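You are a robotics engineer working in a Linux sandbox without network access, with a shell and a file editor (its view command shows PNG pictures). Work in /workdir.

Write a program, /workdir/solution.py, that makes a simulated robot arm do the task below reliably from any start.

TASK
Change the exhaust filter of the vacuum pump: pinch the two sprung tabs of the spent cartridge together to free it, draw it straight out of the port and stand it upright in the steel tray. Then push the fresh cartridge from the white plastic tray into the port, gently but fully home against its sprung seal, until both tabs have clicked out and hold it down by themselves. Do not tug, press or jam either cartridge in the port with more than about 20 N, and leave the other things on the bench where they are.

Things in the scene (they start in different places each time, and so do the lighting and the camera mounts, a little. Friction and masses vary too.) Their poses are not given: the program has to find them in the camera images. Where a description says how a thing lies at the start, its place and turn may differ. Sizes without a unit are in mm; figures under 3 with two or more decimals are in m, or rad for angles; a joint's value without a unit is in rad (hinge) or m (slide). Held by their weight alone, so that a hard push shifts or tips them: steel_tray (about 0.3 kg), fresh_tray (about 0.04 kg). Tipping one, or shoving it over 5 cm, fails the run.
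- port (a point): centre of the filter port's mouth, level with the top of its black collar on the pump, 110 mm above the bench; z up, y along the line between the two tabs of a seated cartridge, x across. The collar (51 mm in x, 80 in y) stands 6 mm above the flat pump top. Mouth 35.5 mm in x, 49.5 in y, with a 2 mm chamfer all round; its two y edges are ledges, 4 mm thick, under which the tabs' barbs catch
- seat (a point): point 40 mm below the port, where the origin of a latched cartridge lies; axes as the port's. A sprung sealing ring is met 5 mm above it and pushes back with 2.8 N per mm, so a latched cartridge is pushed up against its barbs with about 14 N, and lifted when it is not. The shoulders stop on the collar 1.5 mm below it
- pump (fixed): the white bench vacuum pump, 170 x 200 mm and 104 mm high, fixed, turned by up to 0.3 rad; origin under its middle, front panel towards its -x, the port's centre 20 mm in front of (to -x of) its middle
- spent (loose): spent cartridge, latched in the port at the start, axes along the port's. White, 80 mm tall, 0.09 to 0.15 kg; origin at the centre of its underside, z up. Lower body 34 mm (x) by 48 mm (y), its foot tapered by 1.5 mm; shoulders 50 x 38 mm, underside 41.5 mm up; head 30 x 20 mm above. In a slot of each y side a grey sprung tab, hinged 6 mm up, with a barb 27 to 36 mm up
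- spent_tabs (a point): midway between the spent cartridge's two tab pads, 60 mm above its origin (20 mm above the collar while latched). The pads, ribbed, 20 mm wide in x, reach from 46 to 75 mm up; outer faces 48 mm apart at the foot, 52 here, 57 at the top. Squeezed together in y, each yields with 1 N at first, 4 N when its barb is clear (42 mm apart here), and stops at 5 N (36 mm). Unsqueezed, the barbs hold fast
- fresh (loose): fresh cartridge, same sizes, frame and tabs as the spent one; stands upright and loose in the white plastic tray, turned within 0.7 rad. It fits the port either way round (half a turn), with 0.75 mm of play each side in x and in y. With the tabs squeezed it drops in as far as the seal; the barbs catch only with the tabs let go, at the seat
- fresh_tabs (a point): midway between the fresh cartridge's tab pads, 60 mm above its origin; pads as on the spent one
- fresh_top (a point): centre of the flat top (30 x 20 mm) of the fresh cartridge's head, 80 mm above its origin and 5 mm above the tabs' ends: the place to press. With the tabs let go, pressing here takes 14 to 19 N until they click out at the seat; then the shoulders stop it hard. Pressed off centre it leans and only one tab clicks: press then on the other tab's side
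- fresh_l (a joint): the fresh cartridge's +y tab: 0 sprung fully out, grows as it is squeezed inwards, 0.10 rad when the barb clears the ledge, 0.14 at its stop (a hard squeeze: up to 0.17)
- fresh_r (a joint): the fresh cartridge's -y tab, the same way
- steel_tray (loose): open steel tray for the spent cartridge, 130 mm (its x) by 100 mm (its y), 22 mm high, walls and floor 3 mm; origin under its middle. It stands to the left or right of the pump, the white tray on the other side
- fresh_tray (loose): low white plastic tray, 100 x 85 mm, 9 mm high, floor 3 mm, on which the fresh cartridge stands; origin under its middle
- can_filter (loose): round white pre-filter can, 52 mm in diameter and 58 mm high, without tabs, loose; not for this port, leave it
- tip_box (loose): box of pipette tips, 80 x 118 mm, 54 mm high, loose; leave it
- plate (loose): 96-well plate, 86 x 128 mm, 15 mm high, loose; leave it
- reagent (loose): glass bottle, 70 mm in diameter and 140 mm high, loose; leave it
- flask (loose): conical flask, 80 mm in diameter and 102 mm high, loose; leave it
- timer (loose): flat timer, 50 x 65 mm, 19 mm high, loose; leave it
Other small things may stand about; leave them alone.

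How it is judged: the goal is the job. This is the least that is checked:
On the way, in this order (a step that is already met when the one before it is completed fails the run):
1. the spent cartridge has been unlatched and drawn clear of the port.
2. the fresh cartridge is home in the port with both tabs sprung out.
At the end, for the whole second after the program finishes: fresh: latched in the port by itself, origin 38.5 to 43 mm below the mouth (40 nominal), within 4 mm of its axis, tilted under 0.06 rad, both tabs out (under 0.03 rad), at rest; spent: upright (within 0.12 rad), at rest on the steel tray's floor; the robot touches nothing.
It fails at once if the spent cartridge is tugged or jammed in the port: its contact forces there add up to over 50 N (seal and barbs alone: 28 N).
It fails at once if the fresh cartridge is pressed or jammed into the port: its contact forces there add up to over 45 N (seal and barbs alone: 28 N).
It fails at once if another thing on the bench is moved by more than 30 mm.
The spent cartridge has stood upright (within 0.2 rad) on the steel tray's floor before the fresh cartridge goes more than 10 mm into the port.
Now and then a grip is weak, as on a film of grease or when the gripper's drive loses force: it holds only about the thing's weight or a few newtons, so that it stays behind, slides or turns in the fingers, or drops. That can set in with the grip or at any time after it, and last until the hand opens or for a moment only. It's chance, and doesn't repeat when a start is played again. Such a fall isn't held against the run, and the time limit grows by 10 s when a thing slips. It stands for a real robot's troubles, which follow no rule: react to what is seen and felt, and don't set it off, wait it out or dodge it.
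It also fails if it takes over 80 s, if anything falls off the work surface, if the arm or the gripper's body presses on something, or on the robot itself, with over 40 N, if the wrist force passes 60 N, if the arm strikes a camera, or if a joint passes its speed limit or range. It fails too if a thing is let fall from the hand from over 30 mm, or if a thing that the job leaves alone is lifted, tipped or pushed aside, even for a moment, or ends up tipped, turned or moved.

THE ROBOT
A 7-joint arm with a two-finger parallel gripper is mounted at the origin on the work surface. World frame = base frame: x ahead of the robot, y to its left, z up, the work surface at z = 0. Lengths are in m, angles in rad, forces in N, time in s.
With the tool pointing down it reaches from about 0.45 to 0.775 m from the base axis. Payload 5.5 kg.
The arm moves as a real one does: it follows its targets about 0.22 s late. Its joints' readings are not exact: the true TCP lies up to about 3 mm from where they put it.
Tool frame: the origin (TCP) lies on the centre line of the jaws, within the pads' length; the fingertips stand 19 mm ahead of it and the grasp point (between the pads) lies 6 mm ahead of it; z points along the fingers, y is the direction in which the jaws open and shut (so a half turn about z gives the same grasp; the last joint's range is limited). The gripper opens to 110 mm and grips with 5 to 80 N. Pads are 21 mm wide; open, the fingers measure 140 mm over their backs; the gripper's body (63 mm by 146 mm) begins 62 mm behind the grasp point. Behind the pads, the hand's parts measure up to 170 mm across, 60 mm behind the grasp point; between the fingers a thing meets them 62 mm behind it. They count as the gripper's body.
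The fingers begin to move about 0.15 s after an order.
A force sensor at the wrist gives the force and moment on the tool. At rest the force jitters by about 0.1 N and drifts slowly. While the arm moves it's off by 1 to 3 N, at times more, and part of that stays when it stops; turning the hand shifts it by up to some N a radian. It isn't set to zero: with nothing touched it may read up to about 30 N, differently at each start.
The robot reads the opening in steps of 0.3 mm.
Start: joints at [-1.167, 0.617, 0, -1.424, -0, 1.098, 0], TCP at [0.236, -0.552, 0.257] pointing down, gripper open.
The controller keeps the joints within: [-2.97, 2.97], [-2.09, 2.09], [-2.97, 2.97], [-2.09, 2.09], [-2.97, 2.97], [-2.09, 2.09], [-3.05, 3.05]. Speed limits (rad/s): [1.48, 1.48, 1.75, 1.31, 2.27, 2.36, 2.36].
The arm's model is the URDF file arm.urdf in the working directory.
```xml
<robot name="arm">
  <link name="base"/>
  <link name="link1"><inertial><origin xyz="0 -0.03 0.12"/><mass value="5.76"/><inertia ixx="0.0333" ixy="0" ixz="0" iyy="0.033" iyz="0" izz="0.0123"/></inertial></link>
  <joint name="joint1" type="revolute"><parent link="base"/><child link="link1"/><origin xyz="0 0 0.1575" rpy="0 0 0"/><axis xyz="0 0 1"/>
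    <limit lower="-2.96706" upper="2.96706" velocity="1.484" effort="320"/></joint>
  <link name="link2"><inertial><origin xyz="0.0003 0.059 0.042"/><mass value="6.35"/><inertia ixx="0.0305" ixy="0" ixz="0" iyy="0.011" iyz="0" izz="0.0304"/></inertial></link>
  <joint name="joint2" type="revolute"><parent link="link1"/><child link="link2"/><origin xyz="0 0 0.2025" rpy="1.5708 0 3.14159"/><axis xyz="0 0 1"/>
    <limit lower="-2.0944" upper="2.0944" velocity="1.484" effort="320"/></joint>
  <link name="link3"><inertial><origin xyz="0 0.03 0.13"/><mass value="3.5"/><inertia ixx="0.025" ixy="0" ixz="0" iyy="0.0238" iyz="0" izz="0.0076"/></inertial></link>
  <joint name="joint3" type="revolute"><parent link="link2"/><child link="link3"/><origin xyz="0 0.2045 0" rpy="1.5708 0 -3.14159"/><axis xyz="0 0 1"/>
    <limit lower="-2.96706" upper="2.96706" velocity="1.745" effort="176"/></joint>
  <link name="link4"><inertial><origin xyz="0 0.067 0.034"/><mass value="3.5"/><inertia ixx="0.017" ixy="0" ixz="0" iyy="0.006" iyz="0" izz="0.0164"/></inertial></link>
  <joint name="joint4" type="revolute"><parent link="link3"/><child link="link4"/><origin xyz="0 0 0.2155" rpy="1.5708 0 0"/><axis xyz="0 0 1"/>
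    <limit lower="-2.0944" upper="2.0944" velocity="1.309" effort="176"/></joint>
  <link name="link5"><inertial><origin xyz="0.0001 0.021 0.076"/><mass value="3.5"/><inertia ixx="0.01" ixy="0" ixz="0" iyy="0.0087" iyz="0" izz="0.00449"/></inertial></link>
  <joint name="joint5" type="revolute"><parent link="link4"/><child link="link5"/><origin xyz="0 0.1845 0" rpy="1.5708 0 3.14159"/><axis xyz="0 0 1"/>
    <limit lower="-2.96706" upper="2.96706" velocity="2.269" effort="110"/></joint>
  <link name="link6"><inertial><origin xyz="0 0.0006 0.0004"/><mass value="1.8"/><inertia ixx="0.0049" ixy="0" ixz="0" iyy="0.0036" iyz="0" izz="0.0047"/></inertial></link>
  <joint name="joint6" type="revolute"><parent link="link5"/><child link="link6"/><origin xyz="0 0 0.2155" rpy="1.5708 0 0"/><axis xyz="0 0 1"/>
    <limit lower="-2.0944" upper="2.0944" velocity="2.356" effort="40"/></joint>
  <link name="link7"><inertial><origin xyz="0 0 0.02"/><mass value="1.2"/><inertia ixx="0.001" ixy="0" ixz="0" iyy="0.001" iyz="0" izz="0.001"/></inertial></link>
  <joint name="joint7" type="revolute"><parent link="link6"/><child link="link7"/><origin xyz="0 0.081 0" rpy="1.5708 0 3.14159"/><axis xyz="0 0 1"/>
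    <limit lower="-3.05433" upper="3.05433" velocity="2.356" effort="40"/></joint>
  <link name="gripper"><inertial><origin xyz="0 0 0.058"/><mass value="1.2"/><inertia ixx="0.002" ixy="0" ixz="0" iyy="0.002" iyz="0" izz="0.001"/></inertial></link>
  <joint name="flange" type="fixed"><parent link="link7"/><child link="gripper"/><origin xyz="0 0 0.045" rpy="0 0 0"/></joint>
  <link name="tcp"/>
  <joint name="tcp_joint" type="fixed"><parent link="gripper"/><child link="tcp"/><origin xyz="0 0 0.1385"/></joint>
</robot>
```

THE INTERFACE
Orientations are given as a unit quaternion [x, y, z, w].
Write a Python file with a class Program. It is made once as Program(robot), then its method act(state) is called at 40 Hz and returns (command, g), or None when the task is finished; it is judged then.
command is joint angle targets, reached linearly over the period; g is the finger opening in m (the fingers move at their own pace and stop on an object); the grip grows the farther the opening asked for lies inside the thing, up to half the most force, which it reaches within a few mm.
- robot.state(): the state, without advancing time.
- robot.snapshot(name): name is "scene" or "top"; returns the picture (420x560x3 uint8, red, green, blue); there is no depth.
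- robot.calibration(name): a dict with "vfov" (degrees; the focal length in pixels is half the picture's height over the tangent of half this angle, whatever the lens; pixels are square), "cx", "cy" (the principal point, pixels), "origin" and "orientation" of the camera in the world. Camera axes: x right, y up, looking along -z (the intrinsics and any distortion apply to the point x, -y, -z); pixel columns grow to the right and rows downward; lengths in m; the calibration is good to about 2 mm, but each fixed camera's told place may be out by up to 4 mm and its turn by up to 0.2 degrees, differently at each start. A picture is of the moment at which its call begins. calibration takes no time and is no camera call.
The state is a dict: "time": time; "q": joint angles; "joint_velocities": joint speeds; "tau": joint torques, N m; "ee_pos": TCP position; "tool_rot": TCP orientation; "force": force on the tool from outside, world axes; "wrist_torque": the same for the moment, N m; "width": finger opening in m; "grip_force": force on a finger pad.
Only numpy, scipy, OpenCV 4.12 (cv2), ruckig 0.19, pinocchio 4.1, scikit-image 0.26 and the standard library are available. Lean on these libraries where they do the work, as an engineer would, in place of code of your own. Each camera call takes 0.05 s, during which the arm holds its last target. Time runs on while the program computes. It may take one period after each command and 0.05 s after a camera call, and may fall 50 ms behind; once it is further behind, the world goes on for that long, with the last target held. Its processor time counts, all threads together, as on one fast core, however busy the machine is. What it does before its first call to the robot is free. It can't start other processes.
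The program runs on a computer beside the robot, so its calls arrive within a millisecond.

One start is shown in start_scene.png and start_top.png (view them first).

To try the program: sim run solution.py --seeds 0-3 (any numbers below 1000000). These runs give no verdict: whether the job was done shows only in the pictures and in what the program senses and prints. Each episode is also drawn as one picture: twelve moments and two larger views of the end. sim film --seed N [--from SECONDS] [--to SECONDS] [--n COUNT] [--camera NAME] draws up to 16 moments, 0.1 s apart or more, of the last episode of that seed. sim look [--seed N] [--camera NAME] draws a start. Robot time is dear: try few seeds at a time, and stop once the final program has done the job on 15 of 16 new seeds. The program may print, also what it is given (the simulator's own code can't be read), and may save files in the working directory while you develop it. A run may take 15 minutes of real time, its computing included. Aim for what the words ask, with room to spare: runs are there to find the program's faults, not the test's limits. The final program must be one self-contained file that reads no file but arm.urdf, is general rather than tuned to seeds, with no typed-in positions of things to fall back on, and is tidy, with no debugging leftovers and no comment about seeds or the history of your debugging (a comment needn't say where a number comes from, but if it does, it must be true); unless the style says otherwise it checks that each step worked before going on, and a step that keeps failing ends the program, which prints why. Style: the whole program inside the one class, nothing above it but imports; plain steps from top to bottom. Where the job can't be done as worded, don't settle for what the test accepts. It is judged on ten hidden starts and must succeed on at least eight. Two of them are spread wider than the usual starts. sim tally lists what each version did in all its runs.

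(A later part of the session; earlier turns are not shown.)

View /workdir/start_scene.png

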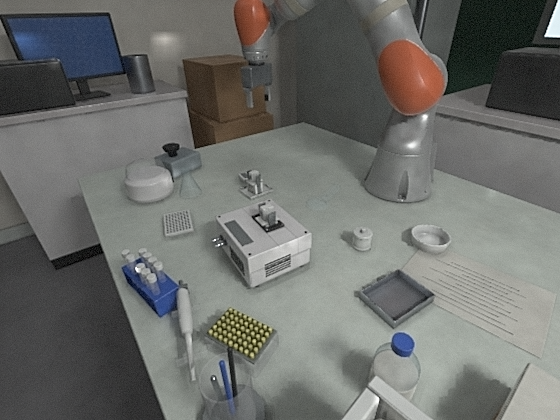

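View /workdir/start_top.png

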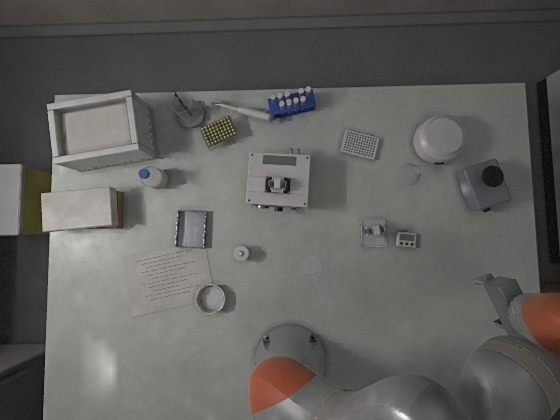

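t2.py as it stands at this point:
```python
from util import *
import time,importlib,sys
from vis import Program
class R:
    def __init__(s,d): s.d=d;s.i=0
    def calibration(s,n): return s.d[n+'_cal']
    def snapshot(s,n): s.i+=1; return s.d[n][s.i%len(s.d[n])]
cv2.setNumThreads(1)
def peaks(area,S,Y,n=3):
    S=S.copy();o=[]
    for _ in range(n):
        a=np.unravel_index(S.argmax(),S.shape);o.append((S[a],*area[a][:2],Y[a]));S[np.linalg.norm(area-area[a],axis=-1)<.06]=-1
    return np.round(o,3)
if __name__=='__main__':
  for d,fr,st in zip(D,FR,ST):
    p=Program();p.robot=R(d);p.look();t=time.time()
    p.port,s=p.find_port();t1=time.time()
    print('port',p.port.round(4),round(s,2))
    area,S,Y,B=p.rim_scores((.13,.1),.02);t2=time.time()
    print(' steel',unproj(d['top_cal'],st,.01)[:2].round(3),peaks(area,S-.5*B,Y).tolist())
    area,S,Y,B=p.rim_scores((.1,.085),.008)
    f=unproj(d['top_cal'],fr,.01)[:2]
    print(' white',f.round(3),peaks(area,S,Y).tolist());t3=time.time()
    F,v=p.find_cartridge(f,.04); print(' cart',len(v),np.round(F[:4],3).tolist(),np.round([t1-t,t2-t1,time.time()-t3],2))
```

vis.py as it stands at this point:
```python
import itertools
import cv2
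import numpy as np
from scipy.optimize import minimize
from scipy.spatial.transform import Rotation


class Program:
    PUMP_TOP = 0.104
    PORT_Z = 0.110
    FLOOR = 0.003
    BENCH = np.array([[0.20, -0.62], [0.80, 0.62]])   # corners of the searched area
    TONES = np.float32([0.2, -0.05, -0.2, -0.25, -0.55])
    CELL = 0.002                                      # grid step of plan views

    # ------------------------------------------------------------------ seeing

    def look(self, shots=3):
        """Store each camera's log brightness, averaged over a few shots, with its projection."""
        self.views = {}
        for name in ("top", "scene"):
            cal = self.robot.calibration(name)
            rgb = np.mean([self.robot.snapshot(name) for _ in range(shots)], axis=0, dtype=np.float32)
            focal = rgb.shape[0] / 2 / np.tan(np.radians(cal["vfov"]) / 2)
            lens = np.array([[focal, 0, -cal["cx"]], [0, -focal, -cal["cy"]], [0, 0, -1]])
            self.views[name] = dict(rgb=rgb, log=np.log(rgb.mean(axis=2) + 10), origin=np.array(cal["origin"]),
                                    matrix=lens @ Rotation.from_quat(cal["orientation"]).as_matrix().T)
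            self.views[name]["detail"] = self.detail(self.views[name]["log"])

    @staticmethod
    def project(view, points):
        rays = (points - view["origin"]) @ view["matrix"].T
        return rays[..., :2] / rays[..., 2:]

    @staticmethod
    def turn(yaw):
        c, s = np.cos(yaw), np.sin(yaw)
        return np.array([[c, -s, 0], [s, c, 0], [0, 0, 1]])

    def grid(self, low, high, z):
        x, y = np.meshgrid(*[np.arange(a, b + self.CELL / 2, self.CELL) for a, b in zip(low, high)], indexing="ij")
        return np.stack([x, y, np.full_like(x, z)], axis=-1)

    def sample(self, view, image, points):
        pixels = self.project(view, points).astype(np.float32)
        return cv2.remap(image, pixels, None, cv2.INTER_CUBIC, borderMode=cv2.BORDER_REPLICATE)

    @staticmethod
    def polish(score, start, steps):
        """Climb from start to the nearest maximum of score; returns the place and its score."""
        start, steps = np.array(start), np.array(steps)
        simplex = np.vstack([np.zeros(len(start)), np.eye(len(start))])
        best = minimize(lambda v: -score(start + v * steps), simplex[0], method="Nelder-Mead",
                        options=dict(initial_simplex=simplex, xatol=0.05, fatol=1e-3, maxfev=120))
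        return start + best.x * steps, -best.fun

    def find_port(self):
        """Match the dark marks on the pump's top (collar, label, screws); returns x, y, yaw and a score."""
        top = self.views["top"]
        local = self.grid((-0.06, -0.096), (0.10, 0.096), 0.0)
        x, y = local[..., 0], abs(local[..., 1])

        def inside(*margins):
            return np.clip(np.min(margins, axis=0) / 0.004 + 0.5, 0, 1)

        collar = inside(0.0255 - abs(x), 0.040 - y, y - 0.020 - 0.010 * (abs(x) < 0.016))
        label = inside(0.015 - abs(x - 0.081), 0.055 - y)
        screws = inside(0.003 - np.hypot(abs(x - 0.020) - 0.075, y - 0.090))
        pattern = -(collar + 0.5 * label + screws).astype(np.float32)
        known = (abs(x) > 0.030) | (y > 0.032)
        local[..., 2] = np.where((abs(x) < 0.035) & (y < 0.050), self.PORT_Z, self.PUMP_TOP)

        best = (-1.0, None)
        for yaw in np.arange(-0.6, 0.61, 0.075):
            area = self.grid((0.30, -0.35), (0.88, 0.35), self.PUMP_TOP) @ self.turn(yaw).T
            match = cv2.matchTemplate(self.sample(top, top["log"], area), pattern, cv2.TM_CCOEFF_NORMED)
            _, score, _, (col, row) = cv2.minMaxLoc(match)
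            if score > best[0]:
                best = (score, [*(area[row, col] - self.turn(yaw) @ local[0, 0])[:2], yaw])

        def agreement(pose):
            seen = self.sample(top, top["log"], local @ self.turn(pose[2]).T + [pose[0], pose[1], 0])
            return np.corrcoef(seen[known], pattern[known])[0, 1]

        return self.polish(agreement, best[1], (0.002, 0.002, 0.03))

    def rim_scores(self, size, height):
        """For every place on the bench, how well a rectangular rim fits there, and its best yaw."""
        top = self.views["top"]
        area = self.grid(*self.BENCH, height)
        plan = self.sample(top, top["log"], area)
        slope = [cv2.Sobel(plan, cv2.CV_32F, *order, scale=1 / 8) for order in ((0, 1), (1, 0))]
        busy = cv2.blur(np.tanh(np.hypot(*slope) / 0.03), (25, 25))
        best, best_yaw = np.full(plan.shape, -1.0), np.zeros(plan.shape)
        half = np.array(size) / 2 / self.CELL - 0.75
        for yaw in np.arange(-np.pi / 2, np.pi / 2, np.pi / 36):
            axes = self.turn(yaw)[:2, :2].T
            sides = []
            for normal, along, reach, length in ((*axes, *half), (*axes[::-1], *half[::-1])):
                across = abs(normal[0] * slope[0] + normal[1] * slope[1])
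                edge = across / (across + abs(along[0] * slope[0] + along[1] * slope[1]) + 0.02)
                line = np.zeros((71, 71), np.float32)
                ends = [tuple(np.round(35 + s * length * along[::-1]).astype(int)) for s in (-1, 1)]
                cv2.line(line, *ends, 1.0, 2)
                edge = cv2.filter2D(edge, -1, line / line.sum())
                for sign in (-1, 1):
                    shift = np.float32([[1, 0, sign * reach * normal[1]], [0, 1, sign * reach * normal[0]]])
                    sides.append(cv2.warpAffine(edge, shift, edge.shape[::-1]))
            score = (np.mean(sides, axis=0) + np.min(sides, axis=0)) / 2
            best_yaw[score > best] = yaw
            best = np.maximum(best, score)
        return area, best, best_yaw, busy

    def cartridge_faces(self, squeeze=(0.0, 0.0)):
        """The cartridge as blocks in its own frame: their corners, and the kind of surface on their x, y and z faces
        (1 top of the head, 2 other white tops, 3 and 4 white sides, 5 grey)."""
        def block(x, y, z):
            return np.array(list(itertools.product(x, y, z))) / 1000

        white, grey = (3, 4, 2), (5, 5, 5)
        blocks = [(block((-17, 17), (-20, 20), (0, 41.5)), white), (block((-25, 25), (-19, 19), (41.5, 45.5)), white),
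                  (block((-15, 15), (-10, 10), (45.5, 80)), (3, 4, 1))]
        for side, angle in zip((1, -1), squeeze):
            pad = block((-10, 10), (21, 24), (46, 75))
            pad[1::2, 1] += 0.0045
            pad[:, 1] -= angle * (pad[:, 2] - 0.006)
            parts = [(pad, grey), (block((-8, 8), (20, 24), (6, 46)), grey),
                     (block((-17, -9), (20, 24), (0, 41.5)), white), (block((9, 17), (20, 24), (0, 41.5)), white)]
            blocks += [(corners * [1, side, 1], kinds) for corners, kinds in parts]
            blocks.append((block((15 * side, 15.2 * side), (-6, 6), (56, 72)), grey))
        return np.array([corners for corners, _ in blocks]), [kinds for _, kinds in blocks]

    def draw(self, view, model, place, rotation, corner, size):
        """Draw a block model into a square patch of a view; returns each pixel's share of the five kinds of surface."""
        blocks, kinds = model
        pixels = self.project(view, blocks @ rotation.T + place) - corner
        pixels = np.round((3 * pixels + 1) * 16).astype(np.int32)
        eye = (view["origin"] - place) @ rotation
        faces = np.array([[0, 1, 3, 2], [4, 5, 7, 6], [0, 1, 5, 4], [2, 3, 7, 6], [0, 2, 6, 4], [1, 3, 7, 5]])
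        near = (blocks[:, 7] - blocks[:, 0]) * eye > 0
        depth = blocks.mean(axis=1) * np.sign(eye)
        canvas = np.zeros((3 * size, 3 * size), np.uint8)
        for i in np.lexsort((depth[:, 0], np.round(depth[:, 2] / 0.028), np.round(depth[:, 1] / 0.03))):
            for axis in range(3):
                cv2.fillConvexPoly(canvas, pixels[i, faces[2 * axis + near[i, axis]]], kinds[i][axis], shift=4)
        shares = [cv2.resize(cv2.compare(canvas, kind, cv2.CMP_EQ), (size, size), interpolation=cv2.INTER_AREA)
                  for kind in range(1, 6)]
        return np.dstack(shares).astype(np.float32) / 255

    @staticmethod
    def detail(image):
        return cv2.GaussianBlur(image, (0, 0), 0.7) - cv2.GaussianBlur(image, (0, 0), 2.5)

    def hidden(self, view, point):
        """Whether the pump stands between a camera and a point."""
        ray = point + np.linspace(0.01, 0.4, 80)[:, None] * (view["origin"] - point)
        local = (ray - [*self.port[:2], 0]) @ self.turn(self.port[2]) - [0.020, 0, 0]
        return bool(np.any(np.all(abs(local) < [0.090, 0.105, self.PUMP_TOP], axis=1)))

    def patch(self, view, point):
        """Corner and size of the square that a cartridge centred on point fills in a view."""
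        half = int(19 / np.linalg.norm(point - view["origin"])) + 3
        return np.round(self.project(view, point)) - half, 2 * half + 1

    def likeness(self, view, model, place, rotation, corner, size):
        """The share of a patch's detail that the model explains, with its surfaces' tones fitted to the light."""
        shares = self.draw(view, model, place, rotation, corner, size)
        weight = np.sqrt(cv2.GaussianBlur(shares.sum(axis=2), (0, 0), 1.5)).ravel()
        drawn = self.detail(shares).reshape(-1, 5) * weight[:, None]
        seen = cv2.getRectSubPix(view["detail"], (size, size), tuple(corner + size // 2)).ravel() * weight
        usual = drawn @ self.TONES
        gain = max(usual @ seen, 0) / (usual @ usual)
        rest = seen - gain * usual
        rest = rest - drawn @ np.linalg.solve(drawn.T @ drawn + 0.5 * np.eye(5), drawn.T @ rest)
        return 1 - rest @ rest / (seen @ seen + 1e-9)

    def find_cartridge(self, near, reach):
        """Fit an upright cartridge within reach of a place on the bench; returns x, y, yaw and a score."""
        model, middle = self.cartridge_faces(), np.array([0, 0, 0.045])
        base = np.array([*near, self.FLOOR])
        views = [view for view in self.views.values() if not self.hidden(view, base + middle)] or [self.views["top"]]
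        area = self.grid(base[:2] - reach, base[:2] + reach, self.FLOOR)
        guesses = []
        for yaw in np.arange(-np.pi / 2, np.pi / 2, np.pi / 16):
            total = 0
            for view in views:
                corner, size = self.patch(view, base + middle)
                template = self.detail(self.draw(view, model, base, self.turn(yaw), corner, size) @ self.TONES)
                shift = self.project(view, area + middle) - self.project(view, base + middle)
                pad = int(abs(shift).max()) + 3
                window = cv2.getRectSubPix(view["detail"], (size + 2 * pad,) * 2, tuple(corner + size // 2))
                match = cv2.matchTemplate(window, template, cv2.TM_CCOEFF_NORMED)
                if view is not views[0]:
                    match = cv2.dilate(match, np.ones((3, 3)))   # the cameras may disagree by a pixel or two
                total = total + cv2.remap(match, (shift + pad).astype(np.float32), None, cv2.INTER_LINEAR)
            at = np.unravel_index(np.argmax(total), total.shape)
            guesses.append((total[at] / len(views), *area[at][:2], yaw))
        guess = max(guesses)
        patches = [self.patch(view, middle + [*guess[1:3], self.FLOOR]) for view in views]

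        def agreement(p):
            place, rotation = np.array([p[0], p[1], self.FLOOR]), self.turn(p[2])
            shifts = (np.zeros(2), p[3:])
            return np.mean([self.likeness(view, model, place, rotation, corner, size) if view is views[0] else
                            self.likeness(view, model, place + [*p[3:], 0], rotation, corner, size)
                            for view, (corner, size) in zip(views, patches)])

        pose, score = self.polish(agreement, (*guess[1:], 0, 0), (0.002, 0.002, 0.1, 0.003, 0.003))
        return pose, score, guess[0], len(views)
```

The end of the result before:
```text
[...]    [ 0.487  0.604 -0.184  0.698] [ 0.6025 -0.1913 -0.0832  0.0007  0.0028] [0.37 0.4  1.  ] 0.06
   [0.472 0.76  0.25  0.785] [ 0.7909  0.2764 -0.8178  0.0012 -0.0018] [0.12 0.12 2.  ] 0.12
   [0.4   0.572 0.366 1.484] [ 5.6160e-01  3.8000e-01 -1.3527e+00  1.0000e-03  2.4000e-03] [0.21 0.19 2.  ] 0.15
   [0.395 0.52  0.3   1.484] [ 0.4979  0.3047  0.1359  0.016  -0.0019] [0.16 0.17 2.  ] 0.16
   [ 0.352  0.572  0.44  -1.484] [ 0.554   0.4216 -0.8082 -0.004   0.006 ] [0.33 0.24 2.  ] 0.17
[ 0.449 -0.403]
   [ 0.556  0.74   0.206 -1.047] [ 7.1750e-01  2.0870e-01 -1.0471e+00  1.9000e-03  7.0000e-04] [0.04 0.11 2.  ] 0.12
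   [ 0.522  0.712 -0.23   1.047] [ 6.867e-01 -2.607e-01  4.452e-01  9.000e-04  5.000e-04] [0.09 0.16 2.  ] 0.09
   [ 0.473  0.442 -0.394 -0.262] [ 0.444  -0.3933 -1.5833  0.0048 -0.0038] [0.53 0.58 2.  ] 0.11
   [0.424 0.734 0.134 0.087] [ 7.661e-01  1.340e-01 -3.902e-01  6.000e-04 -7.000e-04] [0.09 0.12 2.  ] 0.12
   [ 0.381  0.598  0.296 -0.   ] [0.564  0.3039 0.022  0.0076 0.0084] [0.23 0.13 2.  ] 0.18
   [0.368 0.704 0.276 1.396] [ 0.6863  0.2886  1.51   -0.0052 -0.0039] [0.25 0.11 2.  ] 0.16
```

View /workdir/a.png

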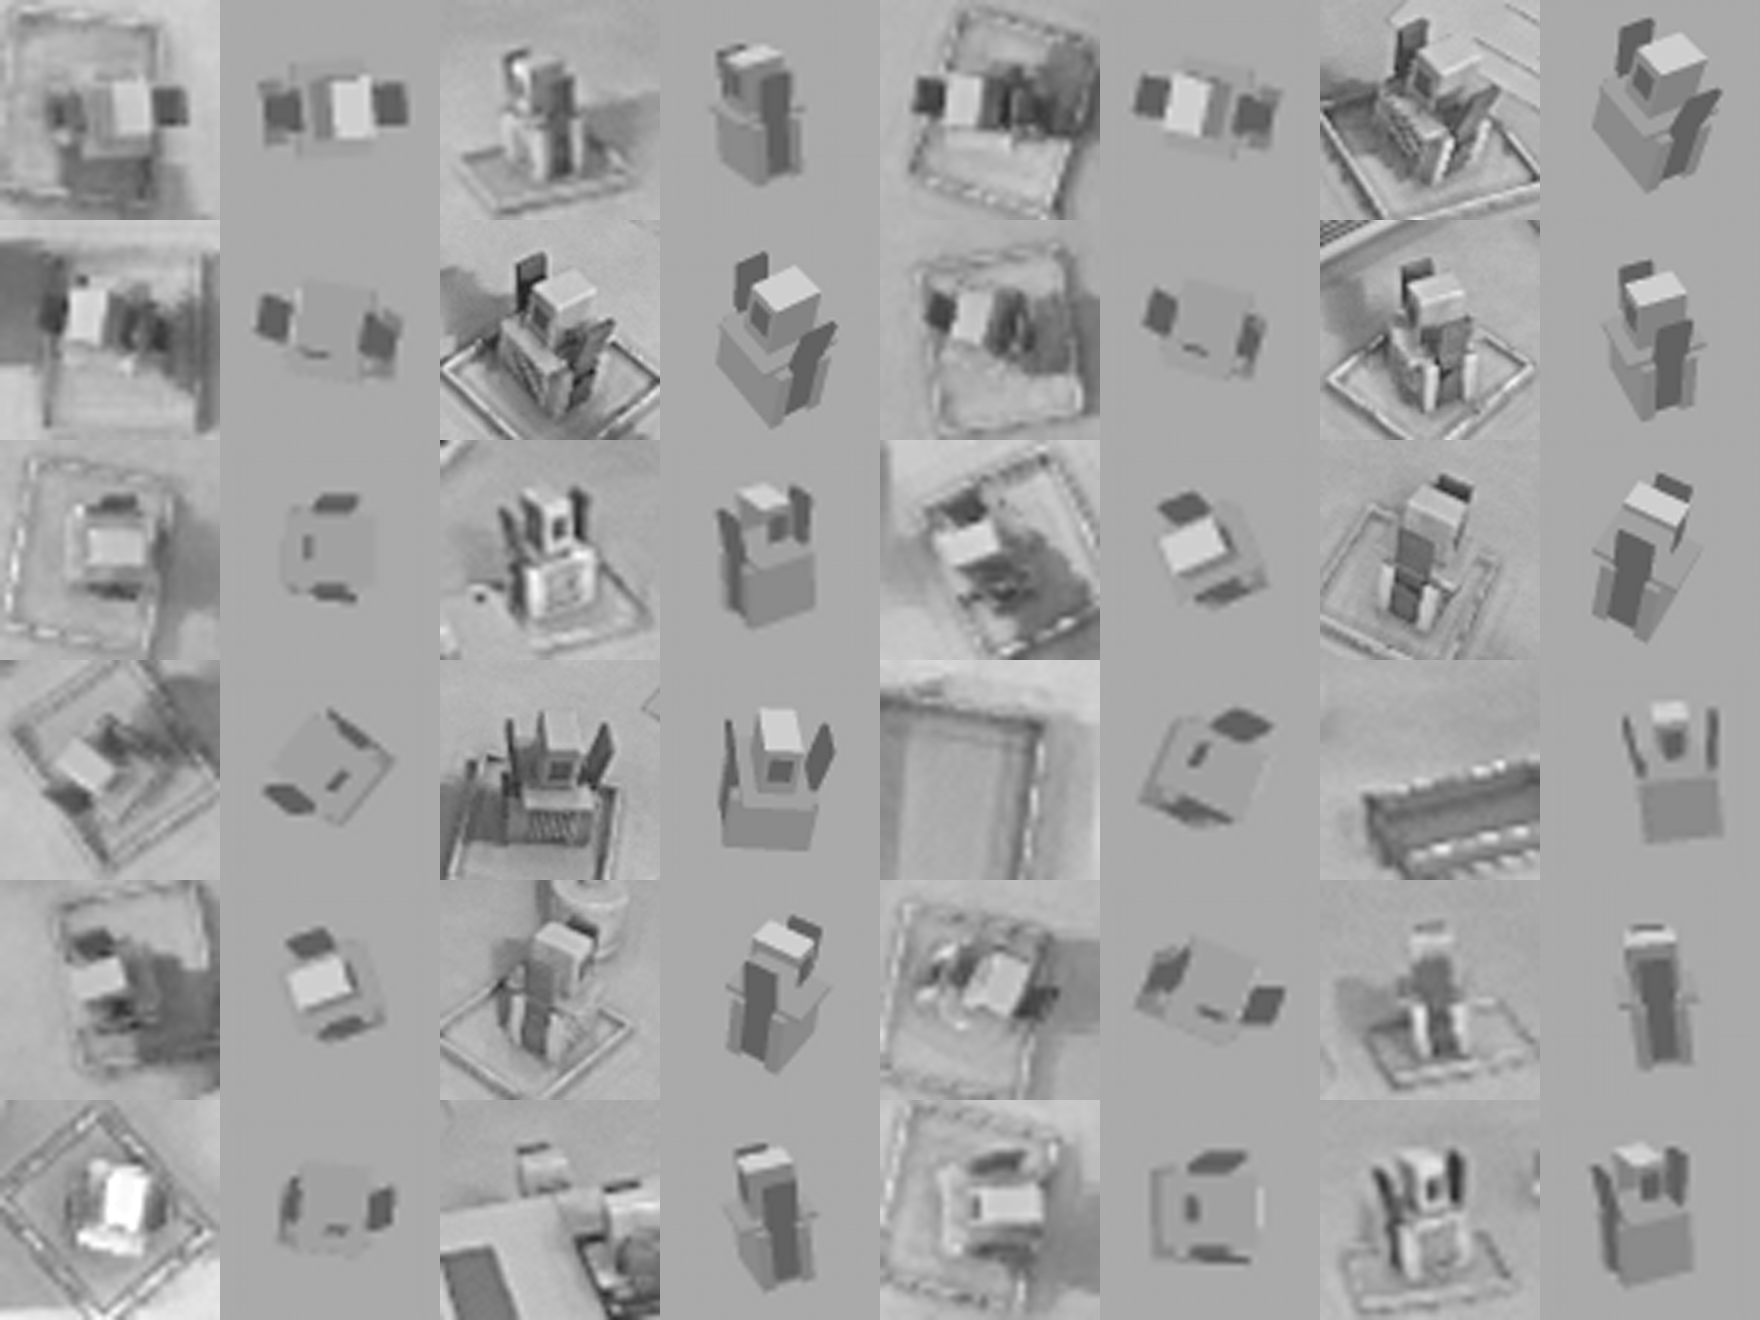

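```bash
cd /workdir; sed -i 's|depth\[:, 2\] / 0.028|depth[:, 2] / 0.02|' vis.py; cat > t4.py <<'E'
from t2 import *
import itertools
G=dict(th=3,lw=8,sh=45.5,lab=6,l0=56,l1=72,slot=20,body=41.5,pw=10,top=75,lo=24,t0=6)
def faces(self,squeeze=(0,0)):
    g=G
    def block(x, y, z): return np.array(list(itertools.product(x, y, z))) / 1000
    white, grey = (3, 4, 2), (5, 5, 5)
    blocks = [(block((-17, 17), (-g['slot'], g['slot']), (0, 41.5)), white), (block((-25, 25), (-19, 19), (41.5, g['sh'])), white),(block((-15, 15), (-10, 10), (g['sh'], 80)), (3, 4, 1))]
    for side in (1,-1):
        pad = block((-g['pw'], g['pw']), (24-g['th'], 24), (46, g['top'])); pad[1::2, 1] += 0.0045
        parts = [(pad, grey), (block((-g['lw'], g['lw']), (g['lo']-g['th'], g['lo']), (g['t0'], 46)), grey),(block((-17, -g['lw']-1), (g['slot'], 24), (0, g['body'])), white), (block((g['lw']+1, 17), (g['slot'], 24), (0, g['body'])), white)]
        blocks += [(c * [1, side, 1], k) for c, k in parts]
        blocks.append((block((15 * side, 15.2 * side), (-g['lab'], g['lab']), (g['l0'], g['l1'])), grey))
    return np.array([c for c, _ in blocks]), [k for _, k in blocks]
Program.cartridge_faces=faces
P=[]
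for d,fr in zip(D,FR):
    p=Program();p.robot=R(d);p.look();p.port,s=p.find_port();p.f=unproj(d['top_cal'],fr,.01)[:2];P.append(p)
def ev():
    r=[p.find_cartridge(p.f,.02) for p in P];return np.mean([x[1] for x in r]),r
b,r=ev();print(b)
for k,st in dict(th=1,lw=1,sh=2,lab=1,l0=3,l1=2,slot=2,body=3,lo=1,t0=3).items():
    for sg in(-1,1):
        while 1:
            G[k]+=sg*st;v,r=ev()
            if v>b+.001:b=v;print(k,G[k],v)
            else: G[k]-=sg*st;break
print(G)
for x in ev()[1]:print(x[0].round(4),np.round(x[1:],2))
E
python t4.py
```

```text
0.5909350119484506
th 4 0.5966390426482268
th 5 0.603207024379407
th 6 0.6057626084694196
th 7 0.6128823352292865
th 8 0.6146820471187334
th 9 0.6182011082886394
lab 5 0.6209113844508539
lab 4 0.6271356670974487
lab 3 0.631009921740037
{'th': 9, 'lw': 8, 'sh': 45.5, 'lab': 3, 'l0': 56, 'l1': 72, 'slot': 20, 'body': 41.5, 'pw': 10, 'top': 75, 'lo': 24, 't0': 6}
[ 0.404  -0.3763  0.0109  0.0109  0.0057] [0.71 0.59 2.  ]
[ 0.4795  0.3773 -0.0979 -0.0091 -0.0032] [0.54 0.48 2.  ]
[ 0.5616  0.3696 -0.1237 -0.0026  0.0032] [0.6  0.51 2.  ]
[ 0.5951  0.2041 -0.2288  0.0019  0.0055] [0.6  0.55 2.  ]
[ 4.2850e-01 -1.8710e-01 -1.6095e+00  3.6000e-03 -1.2000e-03] [0.71 0.65 2.  ]
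[ 5.1560e-01  2.8910e-01 -1.2039e+00  2.1000e-03 -1.0000e-04] [0.67 0.6  2.  ]
[0.5327 0.3226 0.9048 0.0049 0.0026] [0.45 0.46 2.  ]
[0.4591 0.328  0.1082 0.0042 0.0027] [0.46 0.5  2.  ]
[ 0.5003  0.2199 -1.2722 -0.0049  0.0034] [0.65 0.52 2.  ]
[ 0.4839 -0.3895 -0.4323 -0.0006  0.0072] [0.72 0.56 2.  ]
[ 0.6033 -0.1917 -0.1661  0.001   0.0011] [0.75 0.58 1.  ]
[ 4.4390e-01 -3.9350e-01 -1.5911e+00  6.4000e-03 -3.0000e-04] [0.7  0.65 2.  ]
```

```bash
cd /workdir; sed -i 's|block((-10, 10), (21, 24), (46, 75))|block((-10, 10), (20, 24), (46, 75))|; s|(-6, 6), (56, 72)|(-4, 4), (56, 72)|' vis.py
cat > exp1_tail.py <<'E'

    def __init__(self, robot):
        import pinocchio as pin
        self.pin=pin
        self.robot = robot
        self.model = pin.buildModelFromUrdf("arm.urdf"); self.data=self.model.createData(); self.tcp=self.model.getFrameId("tcp")
        self.state=robot.state(); self.q=np.array(self.state["q"]); self.pos=np.array(self.state["ee_pos"]); self.yaw=self.q[0]+np.pi-self.q[6]
        self.opening=0.11; self.steps=self.job(); self.log=[]; self.tag=''
    def ik(self):
        pin=self.pin; R=self.turn(self.yaw)@np.diag([1,-1,-1.]); free=[0,1,3,4,5,6]
        for _ in range(3):
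            J=pin.computeFrameJacobian(self.model,self.data,self.q,self.tcp,pin.LOCAL_WORLD_ALIGNED)
            M=pin.updateFramePlacement(self.model,self.data,self.tcp)
            self.q[free]+=np.linalg.solve(J[:,free],np.r_[self.pos-M.translation,pin.log3(R@M.rotation.T)])
    def act(self,state):
        self.state=state
        self.log.append((self.tag,state,self.pos.copy(),self.yaw,self.opening))
        try: next(self.steps)
        except StopIteration:
            import pickle; pickle.dump(self.log,open('log_%.4f.pkl'%self.port[0],'wb')); return None
        self.ik(); return self.q.copy(),self.opening
    def wait(self,t):
        for _ in range(round(t*40)): yield
    def move(self,p,yaw,T):
        p0,y0=self.pos.copy(),self.yaw
        for s in np.linspace(0,1,int(T*40)+1)[1:]:
            s=s**3*(10-15*s+6*s*s); self.pos=p0+s*(np.array(p)-p0); self.yaw=y0+s*(yaw-y0); yield
    def job(self):
        self.look(); self.port,s=self.find_port(); x,y,a=self.port; a+=np.pi
        self.opening=0
        yield from self.move([x,y,.195],a,2.5)
        yield from self.move([x,y,.177],a,.7); yield from self.wait(.6)
        self.tag='touch'; f0=self.state['force'].copy()
        while self.state['force'][2]-f0[2]<3.5 and self.pos[2]>.16: self.pos[2]-=.004/40; yield
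        ztop=self.state['ee_pos'][2]; self.pos[2]=ztop
        yield from self.wait(.6)
        self.tag='up'
        yield from self.move([x,y,.18],a,.5); self.opening=.05
        yield from self.move([x,y,.18],a-np.pi/2,1.5)
        yield from self.move([x,y,ztop-.016],a-np.pi/2,.8); yield from self.wait(.6)
        self.tag='xclose'; f0=self.state['force'].copy(); ax=self.turn(a)[:,0]
        while abs((self.state['force']-f0)@ax)<1 and self.opening>.029: self.opening-=.008/40; yield
        off=-np.sign((self.state['force']-f0)@ax)*(self.state['width']-.03)/2; print('xoff',off,self.state['width'])
        self.opening=self.state['width']
        yield from self.wait(.5)
        self.tag='xmove'
        yield from self.move(self.pos+ax*off,self.yaw,.5); yield from self.wait(.5); x,y=self.pos[:2]
        self.tag='xclose2'; f0=self.state['force'].copy()
        while abs((self.state['force']-f0)@ax)<3 and self.opening>.027: self.opening-=.004/40; yield
        yield from self.wait(.3)
        self.tag='turn'; self.opening=.075; yield from self.wait(.3)
        yield from self.move([x,y,.18],self.yaw,.6)
        yield from self.move([x,y,.18],a,1.5)
        yield from self.move([x,y,ztop-.029],a,.8); yield from self.wait(.6)
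        self.tag='yclose'; f0=self.state['force'].copy(); ay=self.turn(a)[:,1]
        while abs((self.state['force']-f0)@ay)<2 and self.opening>.05: self.opening-=.008/40; yield
        yield from self.wait(.5)
        self.tag='yservo'
        for i in range(160):
            self.opening=max(.030,self.opening-.008/40)
            self.pos+=ay*np.clip(((self.state['force']-f0)@ay)*.001,-.004,.004)/40; yield
        self.tag='pull'
        for i in range(120):
            self.pos[2]+=.02/40; yield
        yield from self.wait(.5)
E
cat vis.py exp1_tail.py > exp1.py; sim run exp1.py --seeds 0-1 --film; ls . pics; python -c "import matplotlib"
```

```text
seed 0: ran (30.28 s, 0.08 s of it while the program computed)
  peaks (forces smoothed over 0.04 s; joint_speed as a share of its limit): {'wrist_N': 14.88, 'joint_speed': 0.78}
  printed:
    xoff -0.0012239999999999994 0.032448
seed 1: ran (28.09 s, 0.09 s of it while the program computed)
  peaks (forces smoothed over 0.04 s; joint_speed as a share of its limit): {'wrist_N': 23.49, 'joint_speed': 0.78}
  printed:
    xoff 0.0035899999999999994 0.03718
seed 0 drawn, picture: /workdir/pics/film_14_0.png
seed 1 drawn, picture: /workdir/pics/film_14_1.png
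2 run
.:
a.png
arm.urdf
b.png
c.png
data
exp1.py
exp1_tail.py
log_0.5792.pkl
log_0.5990.pkl
m_scene.png
m_top.png
pics
probe.py
start_scene.png
start_top.png
t1.py
t2.py
t3.py
t4.py
util.py
vis.py

pics:
film_14_0.png
film_14_1.png
look_1.png
Traceback (most recent call last):
  File "<string>", line 1, in <module>
    import matplotlib
ModuleNotFoundError: No module named 'matplotlib'
```

```bash
cd /workdir; cat > plot.py <<'E'
import pickle,sys,numpy as np,cv2
def plot(fn,t0=0,t1=999,out='a.png'):
    L=[l for l in pickle.load(open(fn,'rb')) if t0<=l[1]['time']<=t1]
    t=np.array([l[1]['time'] for l in L]);g=lambda k:np.array([l[1][k] for l in L])
    F=g('force');F=F-F[0];P=g('ee_pos');C=np.array([l[2] for l in L]);M=g('wrist_torque')
    rows=[('F',F),('M',M-M[0]),('z mm',np.c_[P[:,2],C[:,2]]*1e3),('xy',np.c_[P[:,:2]-P[-1,:2],C[:,:2]-P[-1,:2]]*1e3),('w',np.c_[g('width')*1e3,[l[4]*1e3 for l in L],g('grip_force')])]
    W,H=1700,250;im=np.full((H*len(rows)+20,W+60,3),255,np.uint8);X=50+(t-t[0])/(t[-1]-t[0])*W
    for i,(n,A) in enumerate(rows):
        lo,hi=A.min(),A.max()+1e-9;Y=lambda v:i*H+H-10-(v-lo)/(hi-lo)*(H-20)
        for v in np.linspace(lo,hi,6): cv2.line(im,(50,int(Y(v))),(W+50,int(Y(v))),(225,)*3);cv2.putText(im,'%.2f'%v,(0,int(Y(v))),0,.4,0)
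        for k in range(A.shape[1]): cv2.polylines(im,[np.c_[X,Y(A[:,k])].astype(np.int32)],0,[(0,0,255),(0,160,0),(255,0,0),(0,0,0)][k],1,16)
        cv2.putText(im,n,(60,i*H+25),0,.6,0)
    for s in range(int(t[0])+1,int(t[-1])+1): cv2.putText(im,str(s),(int(np.interp(s,t,X)),im.shape[0]-5),0,.4,0)
    for j in range(1,len(L)):
        if L[j][0]!=L[j-1][0]: cv2.line(im,(int(X[j]),0),(int(X[j]),im.shape[0]),(180,)*3);cv2.putText(im,L[j][0],(int(X[j]),12+12*(j%3)),0,.45,0)
    cv2.imwrite(out,im)
if __name__=='__main__': plot(sys.argv[1],float(sys.argv[2]),float(sys.argv[3]),sys.argv[4])
E
python plot.py log_0.5792.pkl 3.5 99 a.png; python plot.py log_0.5990.pkl 3.5 99 b.png
```

View /workdir/a.png

View /workdir/b.png

View /workdir/pics/film_14_0.png

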